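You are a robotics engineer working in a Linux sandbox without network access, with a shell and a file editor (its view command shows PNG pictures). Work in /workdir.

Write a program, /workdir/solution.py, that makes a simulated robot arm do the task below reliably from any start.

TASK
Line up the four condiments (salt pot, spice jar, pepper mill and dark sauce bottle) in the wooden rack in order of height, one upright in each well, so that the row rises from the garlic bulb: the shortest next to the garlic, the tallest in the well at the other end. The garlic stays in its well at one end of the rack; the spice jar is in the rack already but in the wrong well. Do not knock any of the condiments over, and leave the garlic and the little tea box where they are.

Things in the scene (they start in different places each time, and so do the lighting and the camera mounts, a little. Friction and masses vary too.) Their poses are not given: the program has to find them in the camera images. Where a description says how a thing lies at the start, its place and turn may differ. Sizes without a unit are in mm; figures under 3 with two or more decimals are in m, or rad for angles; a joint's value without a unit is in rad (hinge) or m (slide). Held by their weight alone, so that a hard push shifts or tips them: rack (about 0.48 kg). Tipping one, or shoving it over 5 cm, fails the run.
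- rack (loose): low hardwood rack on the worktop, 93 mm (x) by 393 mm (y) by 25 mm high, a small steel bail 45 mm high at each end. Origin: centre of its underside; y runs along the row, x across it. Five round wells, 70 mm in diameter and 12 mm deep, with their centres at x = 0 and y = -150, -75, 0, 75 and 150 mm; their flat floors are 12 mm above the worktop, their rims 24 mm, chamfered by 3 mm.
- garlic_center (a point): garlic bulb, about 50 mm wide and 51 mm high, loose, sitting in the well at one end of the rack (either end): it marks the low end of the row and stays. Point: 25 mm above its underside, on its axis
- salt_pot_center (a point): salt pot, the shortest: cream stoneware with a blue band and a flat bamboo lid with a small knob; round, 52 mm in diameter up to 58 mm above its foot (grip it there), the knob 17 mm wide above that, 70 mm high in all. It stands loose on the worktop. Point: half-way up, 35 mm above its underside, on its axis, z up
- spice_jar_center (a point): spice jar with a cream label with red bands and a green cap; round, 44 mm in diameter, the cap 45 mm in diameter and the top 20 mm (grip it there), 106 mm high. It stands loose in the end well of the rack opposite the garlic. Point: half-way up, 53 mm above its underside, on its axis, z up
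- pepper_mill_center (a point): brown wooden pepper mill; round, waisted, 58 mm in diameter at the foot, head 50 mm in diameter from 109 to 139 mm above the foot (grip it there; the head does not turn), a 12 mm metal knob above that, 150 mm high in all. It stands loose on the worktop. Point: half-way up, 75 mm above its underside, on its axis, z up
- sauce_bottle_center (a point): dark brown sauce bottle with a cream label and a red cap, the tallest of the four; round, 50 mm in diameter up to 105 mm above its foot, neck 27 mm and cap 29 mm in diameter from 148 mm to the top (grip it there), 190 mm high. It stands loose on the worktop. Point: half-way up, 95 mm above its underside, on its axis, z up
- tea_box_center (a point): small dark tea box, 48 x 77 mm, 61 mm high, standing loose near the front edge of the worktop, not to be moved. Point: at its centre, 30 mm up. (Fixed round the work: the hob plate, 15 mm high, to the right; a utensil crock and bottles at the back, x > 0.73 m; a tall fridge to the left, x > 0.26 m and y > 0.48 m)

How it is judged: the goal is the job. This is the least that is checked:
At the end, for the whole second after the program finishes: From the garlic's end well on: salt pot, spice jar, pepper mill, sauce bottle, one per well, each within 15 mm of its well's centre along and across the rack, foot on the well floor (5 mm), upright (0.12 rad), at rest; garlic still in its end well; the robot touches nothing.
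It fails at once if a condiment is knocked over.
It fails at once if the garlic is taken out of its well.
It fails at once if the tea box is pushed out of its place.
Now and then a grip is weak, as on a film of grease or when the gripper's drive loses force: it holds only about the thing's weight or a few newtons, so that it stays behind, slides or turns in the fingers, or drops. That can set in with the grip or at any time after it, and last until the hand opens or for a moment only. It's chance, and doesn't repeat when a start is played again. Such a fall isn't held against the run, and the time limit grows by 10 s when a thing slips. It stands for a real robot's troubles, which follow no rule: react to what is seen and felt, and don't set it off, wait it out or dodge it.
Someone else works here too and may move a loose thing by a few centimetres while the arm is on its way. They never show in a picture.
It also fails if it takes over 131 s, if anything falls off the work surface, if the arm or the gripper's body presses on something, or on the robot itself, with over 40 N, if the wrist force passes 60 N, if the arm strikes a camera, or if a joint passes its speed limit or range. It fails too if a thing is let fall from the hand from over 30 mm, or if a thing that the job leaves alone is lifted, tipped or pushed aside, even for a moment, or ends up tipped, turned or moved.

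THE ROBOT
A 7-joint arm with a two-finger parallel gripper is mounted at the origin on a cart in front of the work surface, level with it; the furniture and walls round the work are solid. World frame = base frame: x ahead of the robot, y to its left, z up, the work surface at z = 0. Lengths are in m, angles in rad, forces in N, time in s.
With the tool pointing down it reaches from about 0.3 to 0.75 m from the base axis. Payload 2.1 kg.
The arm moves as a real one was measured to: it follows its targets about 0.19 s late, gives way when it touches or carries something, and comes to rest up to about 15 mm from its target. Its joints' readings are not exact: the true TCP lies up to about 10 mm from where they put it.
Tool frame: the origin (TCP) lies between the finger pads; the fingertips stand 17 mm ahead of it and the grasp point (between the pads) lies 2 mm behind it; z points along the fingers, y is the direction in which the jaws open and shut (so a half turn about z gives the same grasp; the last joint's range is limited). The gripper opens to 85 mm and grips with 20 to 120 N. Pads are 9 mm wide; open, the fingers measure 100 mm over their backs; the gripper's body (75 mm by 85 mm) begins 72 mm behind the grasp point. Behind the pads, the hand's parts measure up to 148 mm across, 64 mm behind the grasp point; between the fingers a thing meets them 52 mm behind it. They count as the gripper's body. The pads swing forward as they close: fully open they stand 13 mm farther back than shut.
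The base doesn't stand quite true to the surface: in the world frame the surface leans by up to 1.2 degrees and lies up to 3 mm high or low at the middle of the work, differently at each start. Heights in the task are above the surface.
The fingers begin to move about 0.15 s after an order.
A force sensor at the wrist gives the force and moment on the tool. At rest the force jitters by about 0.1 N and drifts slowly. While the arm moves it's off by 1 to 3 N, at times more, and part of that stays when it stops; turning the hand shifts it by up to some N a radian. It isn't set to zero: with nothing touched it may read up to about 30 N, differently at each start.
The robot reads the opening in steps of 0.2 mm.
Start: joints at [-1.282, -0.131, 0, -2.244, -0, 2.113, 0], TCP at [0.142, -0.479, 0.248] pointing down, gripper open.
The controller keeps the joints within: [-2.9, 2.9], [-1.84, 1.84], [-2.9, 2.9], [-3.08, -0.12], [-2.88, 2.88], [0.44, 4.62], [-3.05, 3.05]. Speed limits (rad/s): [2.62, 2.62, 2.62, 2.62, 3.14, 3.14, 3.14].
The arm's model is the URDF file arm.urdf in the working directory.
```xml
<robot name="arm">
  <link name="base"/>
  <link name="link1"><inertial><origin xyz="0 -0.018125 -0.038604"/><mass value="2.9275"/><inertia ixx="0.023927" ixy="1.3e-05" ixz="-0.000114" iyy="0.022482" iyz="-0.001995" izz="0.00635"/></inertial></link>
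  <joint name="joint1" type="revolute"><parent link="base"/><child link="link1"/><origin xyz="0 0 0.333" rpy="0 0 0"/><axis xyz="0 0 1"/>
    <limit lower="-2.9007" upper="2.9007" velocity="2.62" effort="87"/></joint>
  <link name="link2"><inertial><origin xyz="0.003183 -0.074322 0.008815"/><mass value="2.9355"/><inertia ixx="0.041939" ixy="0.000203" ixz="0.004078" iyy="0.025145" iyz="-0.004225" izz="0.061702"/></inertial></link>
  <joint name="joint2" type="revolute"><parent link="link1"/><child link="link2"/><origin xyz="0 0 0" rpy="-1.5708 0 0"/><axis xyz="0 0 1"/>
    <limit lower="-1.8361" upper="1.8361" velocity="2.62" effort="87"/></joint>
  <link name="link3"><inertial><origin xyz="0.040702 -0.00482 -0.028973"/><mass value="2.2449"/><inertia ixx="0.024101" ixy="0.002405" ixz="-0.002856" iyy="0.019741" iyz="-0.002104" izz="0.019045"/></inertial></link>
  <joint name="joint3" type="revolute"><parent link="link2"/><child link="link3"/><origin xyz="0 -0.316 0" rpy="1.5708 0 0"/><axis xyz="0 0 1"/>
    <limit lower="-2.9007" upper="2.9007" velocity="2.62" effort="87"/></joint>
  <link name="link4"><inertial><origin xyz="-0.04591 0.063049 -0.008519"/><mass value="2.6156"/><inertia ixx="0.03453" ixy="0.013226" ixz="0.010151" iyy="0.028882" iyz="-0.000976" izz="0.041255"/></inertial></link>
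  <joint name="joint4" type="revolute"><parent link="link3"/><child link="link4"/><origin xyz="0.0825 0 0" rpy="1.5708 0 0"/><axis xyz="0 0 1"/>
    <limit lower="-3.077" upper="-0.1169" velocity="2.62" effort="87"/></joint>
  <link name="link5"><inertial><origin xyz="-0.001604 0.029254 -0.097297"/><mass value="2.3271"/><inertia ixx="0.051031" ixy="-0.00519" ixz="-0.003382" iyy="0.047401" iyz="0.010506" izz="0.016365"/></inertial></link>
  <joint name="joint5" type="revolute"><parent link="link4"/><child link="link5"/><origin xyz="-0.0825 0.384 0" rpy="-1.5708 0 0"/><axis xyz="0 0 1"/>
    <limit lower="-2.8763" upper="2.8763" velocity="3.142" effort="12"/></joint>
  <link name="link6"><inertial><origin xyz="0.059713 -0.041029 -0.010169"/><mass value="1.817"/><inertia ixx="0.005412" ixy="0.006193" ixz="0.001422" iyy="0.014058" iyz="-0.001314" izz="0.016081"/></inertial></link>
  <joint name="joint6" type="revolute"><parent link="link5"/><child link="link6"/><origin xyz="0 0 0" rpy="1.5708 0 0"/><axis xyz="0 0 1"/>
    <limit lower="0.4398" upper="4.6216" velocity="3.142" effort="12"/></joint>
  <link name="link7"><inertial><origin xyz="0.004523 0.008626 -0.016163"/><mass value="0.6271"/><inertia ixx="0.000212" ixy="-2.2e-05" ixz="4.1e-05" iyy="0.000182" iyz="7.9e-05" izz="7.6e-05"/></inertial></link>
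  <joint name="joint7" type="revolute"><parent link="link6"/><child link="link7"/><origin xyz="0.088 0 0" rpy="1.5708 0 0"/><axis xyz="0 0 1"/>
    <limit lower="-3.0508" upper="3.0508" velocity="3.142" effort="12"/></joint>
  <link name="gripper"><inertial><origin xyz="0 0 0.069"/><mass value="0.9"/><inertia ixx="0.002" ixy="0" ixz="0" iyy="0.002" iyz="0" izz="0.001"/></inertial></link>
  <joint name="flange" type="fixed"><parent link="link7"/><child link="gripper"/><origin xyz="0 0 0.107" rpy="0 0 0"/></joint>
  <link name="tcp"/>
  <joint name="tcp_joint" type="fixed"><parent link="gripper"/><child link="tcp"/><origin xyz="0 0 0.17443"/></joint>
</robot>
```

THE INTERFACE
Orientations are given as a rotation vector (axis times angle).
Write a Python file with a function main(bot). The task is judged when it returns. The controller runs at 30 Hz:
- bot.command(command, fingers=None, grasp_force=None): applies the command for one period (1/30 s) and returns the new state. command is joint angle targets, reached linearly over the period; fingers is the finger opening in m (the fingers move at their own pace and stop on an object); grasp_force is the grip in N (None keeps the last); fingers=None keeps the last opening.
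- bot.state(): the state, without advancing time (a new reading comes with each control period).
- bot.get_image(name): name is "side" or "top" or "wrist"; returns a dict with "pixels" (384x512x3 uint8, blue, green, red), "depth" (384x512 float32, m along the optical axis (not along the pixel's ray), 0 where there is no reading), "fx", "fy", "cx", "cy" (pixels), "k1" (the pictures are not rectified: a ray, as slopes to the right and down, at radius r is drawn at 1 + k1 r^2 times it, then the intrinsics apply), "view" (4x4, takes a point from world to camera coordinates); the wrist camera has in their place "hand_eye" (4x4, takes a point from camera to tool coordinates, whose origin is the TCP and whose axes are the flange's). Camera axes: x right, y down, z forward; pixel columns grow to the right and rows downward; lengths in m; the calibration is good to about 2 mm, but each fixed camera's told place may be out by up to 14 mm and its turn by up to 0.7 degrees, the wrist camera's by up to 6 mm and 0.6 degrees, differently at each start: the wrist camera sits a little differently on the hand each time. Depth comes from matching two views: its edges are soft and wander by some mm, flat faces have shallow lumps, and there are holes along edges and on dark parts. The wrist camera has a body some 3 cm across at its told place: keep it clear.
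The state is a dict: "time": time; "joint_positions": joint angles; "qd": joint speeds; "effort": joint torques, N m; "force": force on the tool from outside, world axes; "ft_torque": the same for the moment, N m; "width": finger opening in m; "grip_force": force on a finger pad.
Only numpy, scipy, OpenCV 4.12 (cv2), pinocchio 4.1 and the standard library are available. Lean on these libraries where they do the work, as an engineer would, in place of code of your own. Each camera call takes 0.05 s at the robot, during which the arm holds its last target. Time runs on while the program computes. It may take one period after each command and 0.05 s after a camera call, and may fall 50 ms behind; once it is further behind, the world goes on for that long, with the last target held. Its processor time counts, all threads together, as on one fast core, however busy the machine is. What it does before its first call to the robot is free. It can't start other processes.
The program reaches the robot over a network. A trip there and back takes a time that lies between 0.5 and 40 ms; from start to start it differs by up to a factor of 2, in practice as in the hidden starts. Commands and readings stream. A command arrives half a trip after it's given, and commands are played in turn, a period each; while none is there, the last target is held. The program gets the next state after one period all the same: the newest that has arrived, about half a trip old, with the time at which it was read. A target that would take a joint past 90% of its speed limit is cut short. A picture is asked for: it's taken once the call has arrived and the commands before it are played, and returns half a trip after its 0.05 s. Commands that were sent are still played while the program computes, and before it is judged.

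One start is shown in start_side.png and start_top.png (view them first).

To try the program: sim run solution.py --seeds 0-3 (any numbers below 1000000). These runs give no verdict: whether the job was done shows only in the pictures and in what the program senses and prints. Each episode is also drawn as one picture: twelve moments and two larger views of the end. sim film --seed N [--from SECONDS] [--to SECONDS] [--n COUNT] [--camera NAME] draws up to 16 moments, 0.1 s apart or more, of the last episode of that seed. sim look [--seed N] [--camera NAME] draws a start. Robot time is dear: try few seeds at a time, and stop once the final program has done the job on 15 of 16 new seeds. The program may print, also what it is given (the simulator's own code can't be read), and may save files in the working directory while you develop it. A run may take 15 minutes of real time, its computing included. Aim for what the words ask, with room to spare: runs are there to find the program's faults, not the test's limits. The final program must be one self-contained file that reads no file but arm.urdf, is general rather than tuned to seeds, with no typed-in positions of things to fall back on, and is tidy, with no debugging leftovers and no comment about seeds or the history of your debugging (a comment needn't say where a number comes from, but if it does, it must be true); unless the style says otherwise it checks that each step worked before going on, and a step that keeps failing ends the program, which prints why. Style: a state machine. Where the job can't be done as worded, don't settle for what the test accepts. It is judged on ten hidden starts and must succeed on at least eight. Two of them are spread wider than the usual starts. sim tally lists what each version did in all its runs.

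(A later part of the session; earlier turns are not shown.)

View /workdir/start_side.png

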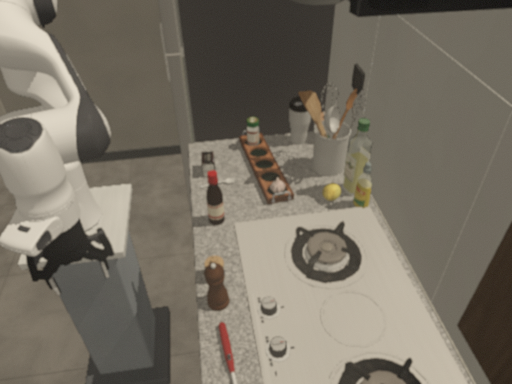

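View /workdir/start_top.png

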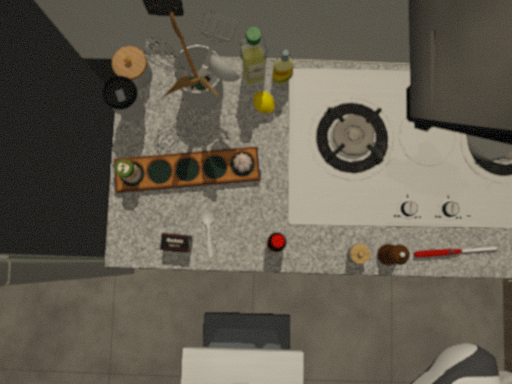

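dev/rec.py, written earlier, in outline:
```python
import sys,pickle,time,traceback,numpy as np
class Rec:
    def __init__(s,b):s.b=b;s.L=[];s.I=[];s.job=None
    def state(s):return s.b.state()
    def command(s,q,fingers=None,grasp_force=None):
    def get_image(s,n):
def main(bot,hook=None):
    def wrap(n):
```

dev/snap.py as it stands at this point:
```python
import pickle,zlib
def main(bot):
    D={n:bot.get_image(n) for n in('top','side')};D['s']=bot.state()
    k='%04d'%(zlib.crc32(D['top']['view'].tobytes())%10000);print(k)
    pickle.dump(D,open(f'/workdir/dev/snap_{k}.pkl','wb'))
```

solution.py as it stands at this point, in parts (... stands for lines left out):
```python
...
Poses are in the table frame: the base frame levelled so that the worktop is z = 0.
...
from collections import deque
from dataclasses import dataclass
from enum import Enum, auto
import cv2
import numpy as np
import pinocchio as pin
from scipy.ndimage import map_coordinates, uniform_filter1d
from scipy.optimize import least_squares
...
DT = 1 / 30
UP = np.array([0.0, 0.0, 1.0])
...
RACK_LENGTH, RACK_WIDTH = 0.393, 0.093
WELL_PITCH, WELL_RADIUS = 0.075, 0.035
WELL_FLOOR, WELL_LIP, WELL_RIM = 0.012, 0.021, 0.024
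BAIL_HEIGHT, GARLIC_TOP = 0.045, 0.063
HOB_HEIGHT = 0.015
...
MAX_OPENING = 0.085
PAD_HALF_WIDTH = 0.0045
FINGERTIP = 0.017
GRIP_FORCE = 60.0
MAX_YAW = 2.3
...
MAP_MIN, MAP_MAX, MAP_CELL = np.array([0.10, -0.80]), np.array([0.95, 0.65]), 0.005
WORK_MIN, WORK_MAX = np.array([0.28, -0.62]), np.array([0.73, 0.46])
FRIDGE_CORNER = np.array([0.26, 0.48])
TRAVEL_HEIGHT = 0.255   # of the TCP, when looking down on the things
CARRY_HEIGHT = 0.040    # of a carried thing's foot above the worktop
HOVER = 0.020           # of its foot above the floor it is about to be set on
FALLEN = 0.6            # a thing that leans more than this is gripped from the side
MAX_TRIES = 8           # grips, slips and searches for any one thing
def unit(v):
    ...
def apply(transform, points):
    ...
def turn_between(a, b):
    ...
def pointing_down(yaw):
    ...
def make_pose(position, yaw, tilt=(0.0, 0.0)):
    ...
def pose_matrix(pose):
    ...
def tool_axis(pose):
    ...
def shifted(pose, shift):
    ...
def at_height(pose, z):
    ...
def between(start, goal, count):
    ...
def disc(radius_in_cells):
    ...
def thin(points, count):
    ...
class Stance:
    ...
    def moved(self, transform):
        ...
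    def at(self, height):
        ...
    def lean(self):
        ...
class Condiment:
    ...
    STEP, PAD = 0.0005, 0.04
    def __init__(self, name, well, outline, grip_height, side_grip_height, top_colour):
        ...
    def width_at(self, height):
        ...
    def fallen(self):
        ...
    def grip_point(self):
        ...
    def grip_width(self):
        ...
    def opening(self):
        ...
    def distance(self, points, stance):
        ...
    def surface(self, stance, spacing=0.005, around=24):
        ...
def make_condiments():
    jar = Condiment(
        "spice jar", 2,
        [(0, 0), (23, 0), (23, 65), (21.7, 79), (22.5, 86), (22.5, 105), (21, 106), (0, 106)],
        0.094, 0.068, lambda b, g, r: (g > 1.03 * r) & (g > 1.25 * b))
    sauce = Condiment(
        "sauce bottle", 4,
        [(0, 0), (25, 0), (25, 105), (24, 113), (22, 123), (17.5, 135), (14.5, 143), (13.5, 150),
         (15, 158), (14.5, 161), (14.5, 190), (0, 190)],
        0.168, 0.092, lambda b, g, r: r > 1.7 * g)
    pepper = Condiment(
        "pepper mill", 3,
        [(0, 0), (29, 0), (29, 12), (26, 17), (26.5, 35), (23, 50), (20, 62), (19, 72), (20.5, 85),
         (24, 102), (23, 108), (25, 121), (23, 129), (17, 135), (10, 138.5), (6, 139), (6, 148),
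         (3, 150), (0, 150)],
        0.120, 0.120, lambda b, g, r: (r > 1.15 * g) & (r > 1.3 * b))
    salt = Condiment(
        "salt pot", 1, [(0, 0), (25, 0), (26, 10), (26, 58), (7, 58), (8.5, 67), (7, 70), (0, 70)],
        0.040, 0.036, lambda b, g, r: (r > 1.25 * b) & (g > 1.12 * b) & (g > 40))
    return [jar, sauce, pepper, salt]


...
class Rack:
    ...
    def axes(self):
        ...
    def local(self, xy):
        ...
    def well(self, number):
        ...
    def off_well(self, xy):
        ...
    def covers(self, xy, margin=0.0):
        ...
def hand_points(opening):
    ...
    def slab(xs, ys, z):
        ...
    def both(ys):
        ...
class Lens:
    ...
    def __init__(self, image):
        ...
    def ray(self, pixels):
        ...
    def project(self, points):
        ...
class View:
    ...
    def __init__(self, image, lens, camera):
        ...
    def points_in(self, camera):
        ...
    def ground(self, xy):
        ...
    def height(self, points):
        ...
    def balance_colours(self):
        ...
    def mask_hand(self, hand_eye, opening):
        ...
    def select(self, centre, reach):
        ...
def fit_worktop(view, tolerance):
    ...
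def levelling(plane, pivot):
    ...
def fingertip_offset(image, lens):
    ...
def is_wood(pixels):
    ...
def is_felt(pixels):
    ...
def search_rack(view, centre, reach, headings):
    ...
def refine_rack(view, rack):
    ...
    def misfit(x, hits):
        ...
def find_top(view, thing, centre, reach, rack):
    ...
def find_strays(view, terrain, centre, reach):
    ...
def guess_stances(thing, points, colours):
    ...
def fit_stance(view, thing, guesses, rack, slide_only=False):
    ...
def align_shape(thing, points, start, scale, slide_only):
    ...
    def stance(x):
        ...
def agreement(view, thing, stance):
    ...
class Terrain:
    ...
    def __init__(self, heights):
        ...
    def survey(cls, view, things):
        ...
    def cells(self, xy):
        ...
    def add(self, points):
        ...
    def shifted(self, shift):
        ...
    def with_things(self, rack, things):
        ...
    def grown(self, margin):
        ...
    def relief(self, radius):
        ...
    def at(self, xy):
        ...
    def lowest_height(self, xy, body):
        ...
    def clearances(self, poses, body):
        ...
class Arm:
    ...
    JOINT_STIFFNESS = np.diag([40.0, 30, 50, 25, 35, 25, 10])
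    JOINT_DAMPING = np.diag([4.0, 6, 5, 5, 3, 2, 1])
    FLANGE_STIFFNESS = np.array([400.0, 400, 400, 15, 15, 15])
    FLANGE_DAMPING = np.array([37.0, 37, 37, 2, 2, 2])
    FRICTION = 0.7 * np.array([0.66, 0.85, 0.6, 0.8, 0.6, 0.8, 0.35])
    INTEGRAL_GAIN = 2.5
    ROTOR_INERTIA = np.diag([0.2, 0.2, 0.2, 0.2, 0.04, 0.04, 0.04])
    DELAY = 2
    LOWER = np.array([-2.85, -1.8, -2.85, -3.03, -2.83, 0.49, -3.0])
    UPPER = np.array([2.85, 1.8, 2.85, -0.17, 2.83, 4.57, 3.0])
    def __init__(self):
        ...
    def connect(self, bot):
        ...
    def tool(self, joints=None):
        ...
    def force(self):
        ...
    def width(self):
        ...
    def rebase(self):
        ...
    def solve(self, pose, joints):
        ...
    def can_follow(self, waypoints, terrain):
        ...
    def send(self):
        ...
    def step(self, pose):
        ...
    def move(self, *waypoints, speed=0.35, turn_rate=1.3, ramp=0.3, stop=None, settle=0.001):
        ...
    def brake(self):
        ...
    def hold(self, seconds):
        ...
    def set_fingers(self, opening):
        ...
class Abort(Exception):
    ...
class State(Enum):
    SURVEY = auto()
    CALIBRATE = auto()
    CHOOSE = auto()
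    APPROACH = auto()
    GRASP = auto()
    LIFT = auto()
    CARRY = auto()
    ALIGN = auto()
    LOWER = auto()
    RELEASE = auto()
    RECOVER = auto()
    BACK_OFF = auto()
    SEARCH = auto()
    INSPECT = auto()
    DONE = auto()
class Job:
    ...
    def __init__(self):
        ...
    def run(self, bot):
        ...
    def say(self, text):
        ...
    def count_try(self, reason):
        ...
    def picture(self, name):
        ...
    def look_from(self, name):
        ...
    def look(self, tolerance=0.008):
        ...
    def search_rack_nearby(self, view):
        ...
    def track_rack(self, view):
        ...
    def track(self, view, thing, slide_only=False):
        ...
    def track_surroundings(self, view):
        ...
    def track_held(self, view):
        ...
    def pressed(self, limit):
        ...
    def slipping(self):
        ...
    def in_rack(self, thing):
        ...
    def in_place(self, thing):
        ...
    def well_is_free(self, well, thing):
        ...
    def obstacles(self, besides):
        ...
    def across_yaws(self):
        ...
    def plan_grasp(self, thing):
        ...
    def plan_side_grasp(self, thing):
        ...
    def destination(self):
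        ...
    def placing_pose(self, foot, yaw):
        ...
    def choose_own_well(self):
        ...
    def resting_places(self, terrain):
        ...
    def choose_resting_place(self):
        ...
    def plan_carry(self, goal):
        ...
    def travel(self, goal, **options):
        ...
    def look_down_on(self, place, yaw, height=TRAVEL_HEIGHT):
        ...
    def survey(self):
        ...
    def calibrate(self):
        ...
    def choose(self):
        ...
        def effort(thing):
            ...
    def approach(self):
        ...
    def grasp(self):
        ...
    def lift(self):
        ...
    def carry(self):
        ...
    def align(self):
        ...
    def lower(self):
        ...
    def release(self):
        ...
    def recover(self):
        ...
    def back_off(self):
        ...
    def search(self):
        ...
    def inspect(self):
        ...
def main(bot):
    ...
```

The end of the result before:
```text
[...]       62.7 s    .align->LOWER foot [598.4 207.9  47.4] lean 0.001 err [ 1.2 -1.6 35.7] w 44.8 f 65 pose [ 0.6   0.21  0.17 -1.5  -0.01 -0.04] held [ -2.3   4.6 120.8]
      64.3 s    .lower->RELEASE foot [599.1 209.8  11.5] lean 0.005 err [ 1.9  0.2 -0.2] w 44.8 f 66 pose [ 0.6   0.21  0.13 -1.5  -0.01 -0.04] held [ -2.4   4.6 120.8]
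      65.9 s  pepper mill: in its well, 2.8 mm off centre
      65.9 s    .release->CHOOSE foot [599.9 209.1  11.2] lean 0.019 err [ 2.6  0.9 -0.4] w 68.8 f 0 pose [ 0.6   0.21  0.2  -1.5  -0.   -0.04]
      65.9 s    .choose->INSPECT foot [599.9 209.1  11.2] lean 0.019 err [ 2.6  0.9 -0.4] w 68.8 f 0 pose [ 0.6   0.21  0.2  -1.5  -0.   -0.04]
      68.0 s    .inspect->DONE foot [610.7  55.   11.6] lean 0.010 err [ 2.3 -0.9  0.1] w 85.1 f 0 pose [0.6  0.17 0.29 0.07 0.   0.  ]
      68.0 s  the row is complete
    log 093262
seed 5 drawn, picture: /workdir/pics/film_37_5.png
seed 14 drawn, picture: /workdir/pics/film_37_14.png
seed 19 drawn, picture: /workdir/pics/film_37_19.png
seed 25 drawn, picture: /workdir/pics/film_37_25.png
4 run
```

```bash
cd /workdir; sed -i 's/        0.120, 0.120,/        0.114, 0.114,/' solution.py; cat > dev/drop.py <<'E'
import sys,json,numpy as np
sys.path.insert(0,'/workdir/dev')
import rec
def main(bot):
    C=json.load(open('/workdir/dev/drop.json'))
    def hook(S,j,r):
        real=r.command;st=dict(n=0,done=set())
        def command(q,fingers=None,grasp_force=None):
            t=j.thing
            if t is not None and j.held is not None and t.name in C and t.name not in st['done']:
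                d=np.linalg.norm(j.arm.pose[:2]-j.rack.well(t.well)[:2])
                if d<C[t.name] and np.linalg.norm(j.arm.stride[:2])>.001:st['n']=8;st['w']=j.arm.width+.012;st['done'].add(t.name);j.say('### drop')
            if st['n']>0:st['n']-=1;fingers=st['w']
            return real(q,fingers,grasp_force)
        r.command=command
    rec.main(bot,hook)
E
echo '{"spice jar":0.135,"pepper mill":0.07,"salt pot":0.25,"sauce bottle":0.075}' > dev/drop.json
sim run dev/drop.py --seeds 7 > dev/out.txt; cut -c1-190 dev/out.txt
```

```text
seed 7: ran (62.68 s, 1.71 s of it while the program computed)
  peaks (forces smoothed over 0.04 s; joint_speed as a share of its limit): {'wrist_N': 9.7, 'joint_speed': 0.43}
  printed:
       0.0 s    .survey->CALIBRATE 
       3.1 s    .calibrate->CHOOSE 
       3.1 s  spice jar: fetching it
       3.1 s    .choose->APPROACH foot [656.3 -15.5  12. ] lean 0.000 err [  12.3 -151.6    0.1] w 0.0 f 0 pose [ 0.65  0.07  0.24 -1.54  0.    0.03]
       4.0 s    .approach->GRASP foot [650.2 -12.   10.5] lean 0.007 err [   5.4 -146.9    0. ] w 79.0 f 0 pose [ 0.66 -0.02  0.26 -1.49  0.    0.  ]
       7.0 s    .grasp->LIFT foot [648.1  -7.4  10. ] lean 0.013 err [   3.3 -142.3   -0.4] w 42.8 f 64 pose [ 0.65 -0.01  0.1  -1.49  0.    0.  ] held [-2.   1.4 93.2]
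       7.0 s    .lift->RECOVER foot [648.1  -7.4  10. ] lean 0.013 err [   3.3 -142.3   -0.4] w 44.0 f 23 pose [ 0.65 -0.01  0.1  -1.49  0.    0.  ] held [-2.   1.4 93.2]
       7.3 s  spice jar: the grip has given way
       7.3 s    .recover->ALIGN foot [649.6  -7.3  11.5] lean 0.015 err [   4.8 -142.2    1.1] w 44.4 f 16 pose [ 0.65 -0.01  0.1  -1.49  0.    0.  ] held [-1.9 -0.2 91.7]
       7.4 s    .align->LOWER foot [649.8  -7.4  11.5] lean 0.013 err [   7.4 -146.3    1.1] w 44.4 f 16 pose [ 0.65 -0.01  0.1  -1.49  0.    0.  ] held [-1.7 -0.3 91.7]
       7.4 s    .lower->RELEASE foot [649.8  -7.4  11.5] lean 0.013 err [   7.4 -146.3    1.1] w 44.4 f 16 pose [ 0.65 -0.01  0.1  -1.49  0.    0.  ] held [-1.7 -0.3 91.7]
       8.8 s  spice jar: gripping it again
       8.8 s    .release->GRASP foot [650.8  -8.3   9.8] lean 0.012 err [   8.1 -145.9   -0.3] w 68.4 f 0 pose [ 0.65 -0.01  0.15 -1.49  0.   -0.  ]
      11.6 s    .grasp->LIFT foot [650.   -7.1  10. ] lean 0.013 err [   7.2 -144.6   -0.2] w 42.8 f 64 pose [ 0.65 -0.01  0.1  -1.49  0.    0.  ] held [-2.1  1.2 93.3]
      12.5 s    .lift->CARRY foot [650.   -7.1  10. ] lean 0.013 err [   7.2 -144.6   -0.2] w 42.8 f 64 pose [ 0.65 -0.01  0.13 -1.49  0.    0.  ] held [-2.1  1.2 93.3]
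      13.1 s  ### drop
      13.2 s    .carry->RECOVER foot [651.2  -7.4  43.7] lean 0.011 err [   8.4 -145.5   33.4] w 44.2 f 22 pose [ 0.65  0.02  0.14 -1.5  -0.   -0.  ] held [-1.8  0.2 92. ]
      13.5 s  spice jar: the grip has given way
      13.5 s    .recover->ALIGN foot [655.9  28.1  23.2] lean 0.069 err [  13.1 -110.    12.9] w 46.4 f 0 pose [ 0.65  0.03  0.14 -1.5  -0.   -0.  ] held [  7.5  -4.7 117.7]
      15.6 s    .align->LOWER foot [645.1  64.1  30.4] lean 0.005 err [  2.6 -73.8  18.7] w 39.6 f 61 pose [ 0.65  0.07  0.15 -1.5   0.03  0.04] held [  4.7  -3.7 118.4]
      16.7 s    .lower->RELEASE foot [648.   64.8  11.2] lean 0.013 err [  5.5 -73.1  -0.5] w 39.6 f 62 pose [ 0.65  0.07  0.13 -1.5   0.02  0.04] held [  3.8  -3.2 118.3]
      18.0 s  spice jar: gripping it again
      18.0 s    .release->GRASP foot [649.2  62.9  11.2] lean 0.015 err [  6.7 -74.9  -0.3] w 63.6 f 0 pose [ 0.65  0.06  0.15 -1.51  0.02  0.04]
      20.9 s    .grasp->LIFT foot [648.8  64.4  11.6] lean 0.013 err [  6.3 -73.5   0.1] w 42.6 f 63 pose [ 0.65  0.06  0.11 -1.49  0.    0.  ] held [-1.8  2.1 94.1]
      21.8 s    .lift->CARRY foot [648.8  64.4  11.6] lean 0.013 err [  6.3 -73.5   0.1] w 42.6 f 63 pose [ 0.65  0.06  0.13 -1.49  0.    0.  ] held [-1.8  2.1 94.1]
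      23.7 s    .carry->ALIGN foot [649.9  64.4  42.4] lean 0.012 err [  7.4 -74.4  30.5] w 42.6 f 64 pose [ 0.64  0.14  0.14 -1.52 -0.01 -0.  ] held [-1.8  0.3 93. ]
      23.7 s    .align->LOWER foot [641.5 140.2  42.8] lean 0.005 err [-0.6  0.7 29.4] w 42.6 f 64 pose [ 0.64  0.14  0.14 -1.52 -0.01 -0.  ] held [-1.7  0.5 93. ]
      25.3 s    .lower->RELEASE foot [644.  140.4  13. ] lean 0.012 err [ 2.   0.9 -0.4] w 42.6 f 64 pose [ 0.64  0.14  0.1  -1.52 -0.01 -0.  ] held [-2.2  0.2 93. ]
      26.7 s  spice jar: in its well, 3.1 mm off centre
      26.7 s    .release->CHOOSE foot [645.1 139.2  12.8] lean 0.017 err [ 3.1 -0.3 -0.3] w 66.6 f 0 pose [ 0.64  0.14  0.16 -1.52 -0.01 -0.  ]
      26.7 s  pepper mill: fetching it
      26.7 s    .choose->APPROACH foot [446.6  25.   -0.9] lean 0.027 err [-199.   -39.6  -13.9] w 66.6 f 0 pose [ 0.64  0.14  0.16 -1.52 -0.01 -0.  ]
      28.3 s    .approach->GRASP foot [448.2  20.5   1.4] lean 0.023 err [-197.4  -44.1  -11.7] w 81.9 f 0 pose [ 0.45  0.03  0.26 -1.49  0.    0.  ]
      33.1 s    .grasp->LIFT foot [446.8  25.7   1.1] lean 0.008 err [-198.8  -38.9  -11.9] w 45.2 f 63 pose [ 0.45  0.03  0.12 -1.49  0.    0.  ] held [  1.   -0.  114.9]
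      34.1 s    .lift->CARRY foot [446.8  25.7   1.1] lean 0.008 err [-198.8  -38.9  -11.9] w 45.2 f 63 pose [ 0.45  0.03  0.15 -1.49  0.    0.  ] held [  1.   -0.  114.9]
      35.8 s    .carry->CARRY foot [445.2  25.3  41.3] lean 0.011 err [-200.4  -39.3   28.3] w 45.2 f 63 pose [ 0.55  0.03  0.16 -1.51  0.   -0.  ] held [  0.9   1.2 114.4]
      36.5 s  ### drop
      36.6 s    .carry->RECOVER foot [550.9  30.7  41.3] lean 0.004 err [-94.9 -32.4  28.8] w 46.6 f 24 pose [ 0.6   0.04  0.16 -1.52  0.   -0.01] held [  1.    1.  114.4]
      37.0 s  pepper mill: the grip has given way
      37.0 s    .recover->CARRY foot [606.1  37.7  25.1] lean 0.107 err [-39.7 -25.5  12.5] w 48.8 f 1 pose [ 0.61  0.04  0.16 -1.52  0.   -0.01] held [  5.8   9.7 139.6]
      38.9 s    .carry->ALIGN foot [606.3  37.6  25. ] lean 0.054 err [-40.3 -25.6  12.7] w 39.6 f 59 pose [ 0.65  0.07  0.19 -1.52  0.01 -0.06] held [  6.    9.7 139.9]
      40.0 s    .align->LOWER foot [646.7  63.6  30.7] lean 0.003 err [ 0.1 -0.1 18.3] w 39.6 f 59 pose [ 0.64  0.07  0.17 -1.52 -0.   -0.08] held [  3.2  10.  141.1]
      41.2 s    .lower->RELEASE foot [647.3  63.5  11.7] lean 0.007 err [ 0.6 -0.1 -0.7] w 39.6 f 60 pose [ 0.64  0.07  0.15 -1.52 -0.   -0.08] held [  4.2  10.7 140.9]
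      42.6 s  pepper mill: in its well, 1.5 mm off centre
      42.6 s    .release->CHOOSE foot [647.9  63.   11.6] lean 0.014 err [ 1.5 -0.2 -0.6] w 63.6 f 0 pose [ 0.64  0.07  0.2  -1.52 -0.   -0.08]
      42.6 s  sauce bottle: fetching it
      42.6 s    .choose->APPROACH foot [431.3 -89.   -2.4] lean 0.008 err [-218.5  -77.4  -14.5] w 63.6 f 0 pose [ 0.64  0.07  0.2  -1.52 -0.   -0.08]
      44.2 s    .approach->GRASP foot [432.1 -94.2   0.1] lean 0.006 err [-217.8  -82.5  -12.1] w 63.0 f 0 pose [ 0.43 -0.09  0.26 -1.49  0.    0.  ]
      48.5 s    .grasp->LIFT foot [432.1 -90.9  -0.3] lean 0.005 err [-217.8  -79.2  -12.5] w 27.0 f 59 pose [ 0.43 -0.09  0.17 -1.49  0.    0.  ] held [ -0.6   0.8 168.3]
      48.7 s    .lift->RECOVER foot [432.1 -90.9  -0.3] lean 0.005 err [-217.8  -79.2  -12.5] w 28.3 f 19 pose [ 0.43 -0.09  0.17 -1.49  0.    0.  ] held [ -0.6   0.8 168.3]
      49.0 s  sauce bottle: the grip has given way
      49.0 s    .recover->ALIGN foot [430.5 -90.5   0.2] lean 0.004 err [-219.3  -78.8  -11.9] w 27.0 f 59 pose [ 0.43 -0.09  0.17 -1.49  0.    0.  ] held [ -0.2  -0.4 170.4]
      49.0 s    .align->LOWER foot [430.4 -90.7   0.1] lean 0.002 err [-219.5  -79.1  -12. ] w 27.0 f 59 pose [ 0.43 -0.09  0.17 -1.49  0.    0.  ] held [  0.   -0.2 170.5]
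      49.0 s    .lower->RELEASE foot [430.4 -90.7   0.1] lean 0.002 err [-219.5  -79.1  -12. ] w 27.0 f 59 pose [ 0.43 -0.09  0.17 -1.49  0.    0.  ] held [  0.   -0.2 170.5]
      50.5 s  sauce bottle: gripping it again
      50.5 s    .release->GRASP foot [430.4 -92.8  -0.1] lean 0.004 err [-219.5  -81.1  -12.2] w 51.0 f 0 pose [ 0.43 -0.09  0.23 -1.49  0.    0.  ]
      53.0 s    .grasp->LIFT foot [430.7 -90.4  -0.3] lean 0.004 err [-219.2  -78.7  -12.4] w 27.2 f 59 pose [ 0.43 -0.09  0.17 -1.49  0.    0.  ] held [ -2.    0.7 166.7]
      54.0 s    .lift->CARRY foot [430.7 -90.4  -0.3] lean 0.004 err [-219.2  -78.7  -12.4] w 27.2 f 59 pose [ 0.43 -0.09  0.21 -1.49  0.    0.  ] held [ -2.    0.7 166.7]
      56.7 s    .carry->CARRY foot [432.1 -90.5  43.1] lean 0.005 err [-217.8  -78.8   31. ] w 27.2 f 59 pose [ 0.55 -0.05  0.21 -1.51 -0.    0.  ] held [ -1.8   0.2 166.5]
      57.3 s  ### drop
      57.5 s    .carry->RECOVER foot [550.2 -44.9  38.9] lean 0.003 err [-99.8 -30.2  28.2] w 28.6 f 9 pose [ 0.6  -0.02  0.22 -1.52 -0.   -0.  ] held [ -1.7   0.5 166.5]
      57.8 s  sauce bottle: the grip has given way
      57.8 s    .recover->ALIGN foot [584.9 -22.7  24.7] lean 0.075 err [-65.2  -8.   13.9] w 30.8 f 0 pose [ 0.6  -0.02  0.22 -1.52 -0.   -0.  ] held [ -3.4  20.1 203.4]
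      57.9 s    .align->RECOVER foot [585.4 -22.7  25.7] lean 0.095 err [-64.7  -7.9  14.9] w 18.0 f 0 pose [ 0.6  -0.02  0.22 -1.52 -0.   -0.  ] held [ -3.5  20.1 202.6]
      58.2 s  sauce bottle: it has slipped out of the fingers
      58.2 s    .recover->BACK_OFF foot [583.  -22.6  19.9] lean 0.104 err [-67.1  -7.9   9.2] w 0.0 f 0 pose [ 0.6  -0.02  0.22 -1.52 -0.   -0.  ] held [ -3.5  20.1 202.6]
      59.4 s    .back_off->APPROACH foot [583.  -22.6  19.9] lean 0.104 err [-67.1  -7.9   9.2] w 0.0 f 0 pose [ 0.6  -0.02  0.28 -1.52 -0.    0.01]
      60.0 s    .approach->GRASP foot [569.8 -33.   50.9] lean 1.624 err [-83.4 -17.3  40.2] w 63.0 f 0 pose [ 0.6  -0.02  0.26 -1.49  0.    0.  ]
      60.0 s  sauce bottle: no room for the hand
      60.0 s    .grasp->CHOOSE foot [569.8 -33.   50.9] lean 1.624 err [-83.4 -17.3  40.2] w 63.0 f 0 pose [ 0.6  -0.02  0.26 -1.49  0.    0.  ]
      60.0 s  sauce bottle: fetching it
      60.0 s    .choose->APPROACH foot [569.8 -33.   50.9] lean 1.624 err [-83.4 -17.3  40.2] w 63.0 f 0 pose [ 0.6  -0.02  0.26 -1.49  0.    0.  ]
      61.3 s    .approach->GRASP foot [569.  -32.2  50.6] lean 1.628 err [-83.6 -17.3  40.6] w 84.0 f 0 pose [ 0.66 -0.02  0.26 -1.49  0.    0.  ]
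      61.3 s  sauce bottle: no room for the hand
      61.3 s    .grasp->CHOOSE foot [569.  -32.2  50.6] lean 1.628 err [-83.6 -17.3  40.6] w 84.0 f 0 pose [ 0.66 -0.02  0.26 -1.49  0.    0.  ]
      61.3 s  sauce bottle: fetching it
    stopped the sauce bottle is not in its well after 8 tries (fetching it)
    log 506637
seed 7 drawn, picture: /workdir/pics/film_38_7.png
1 run
```

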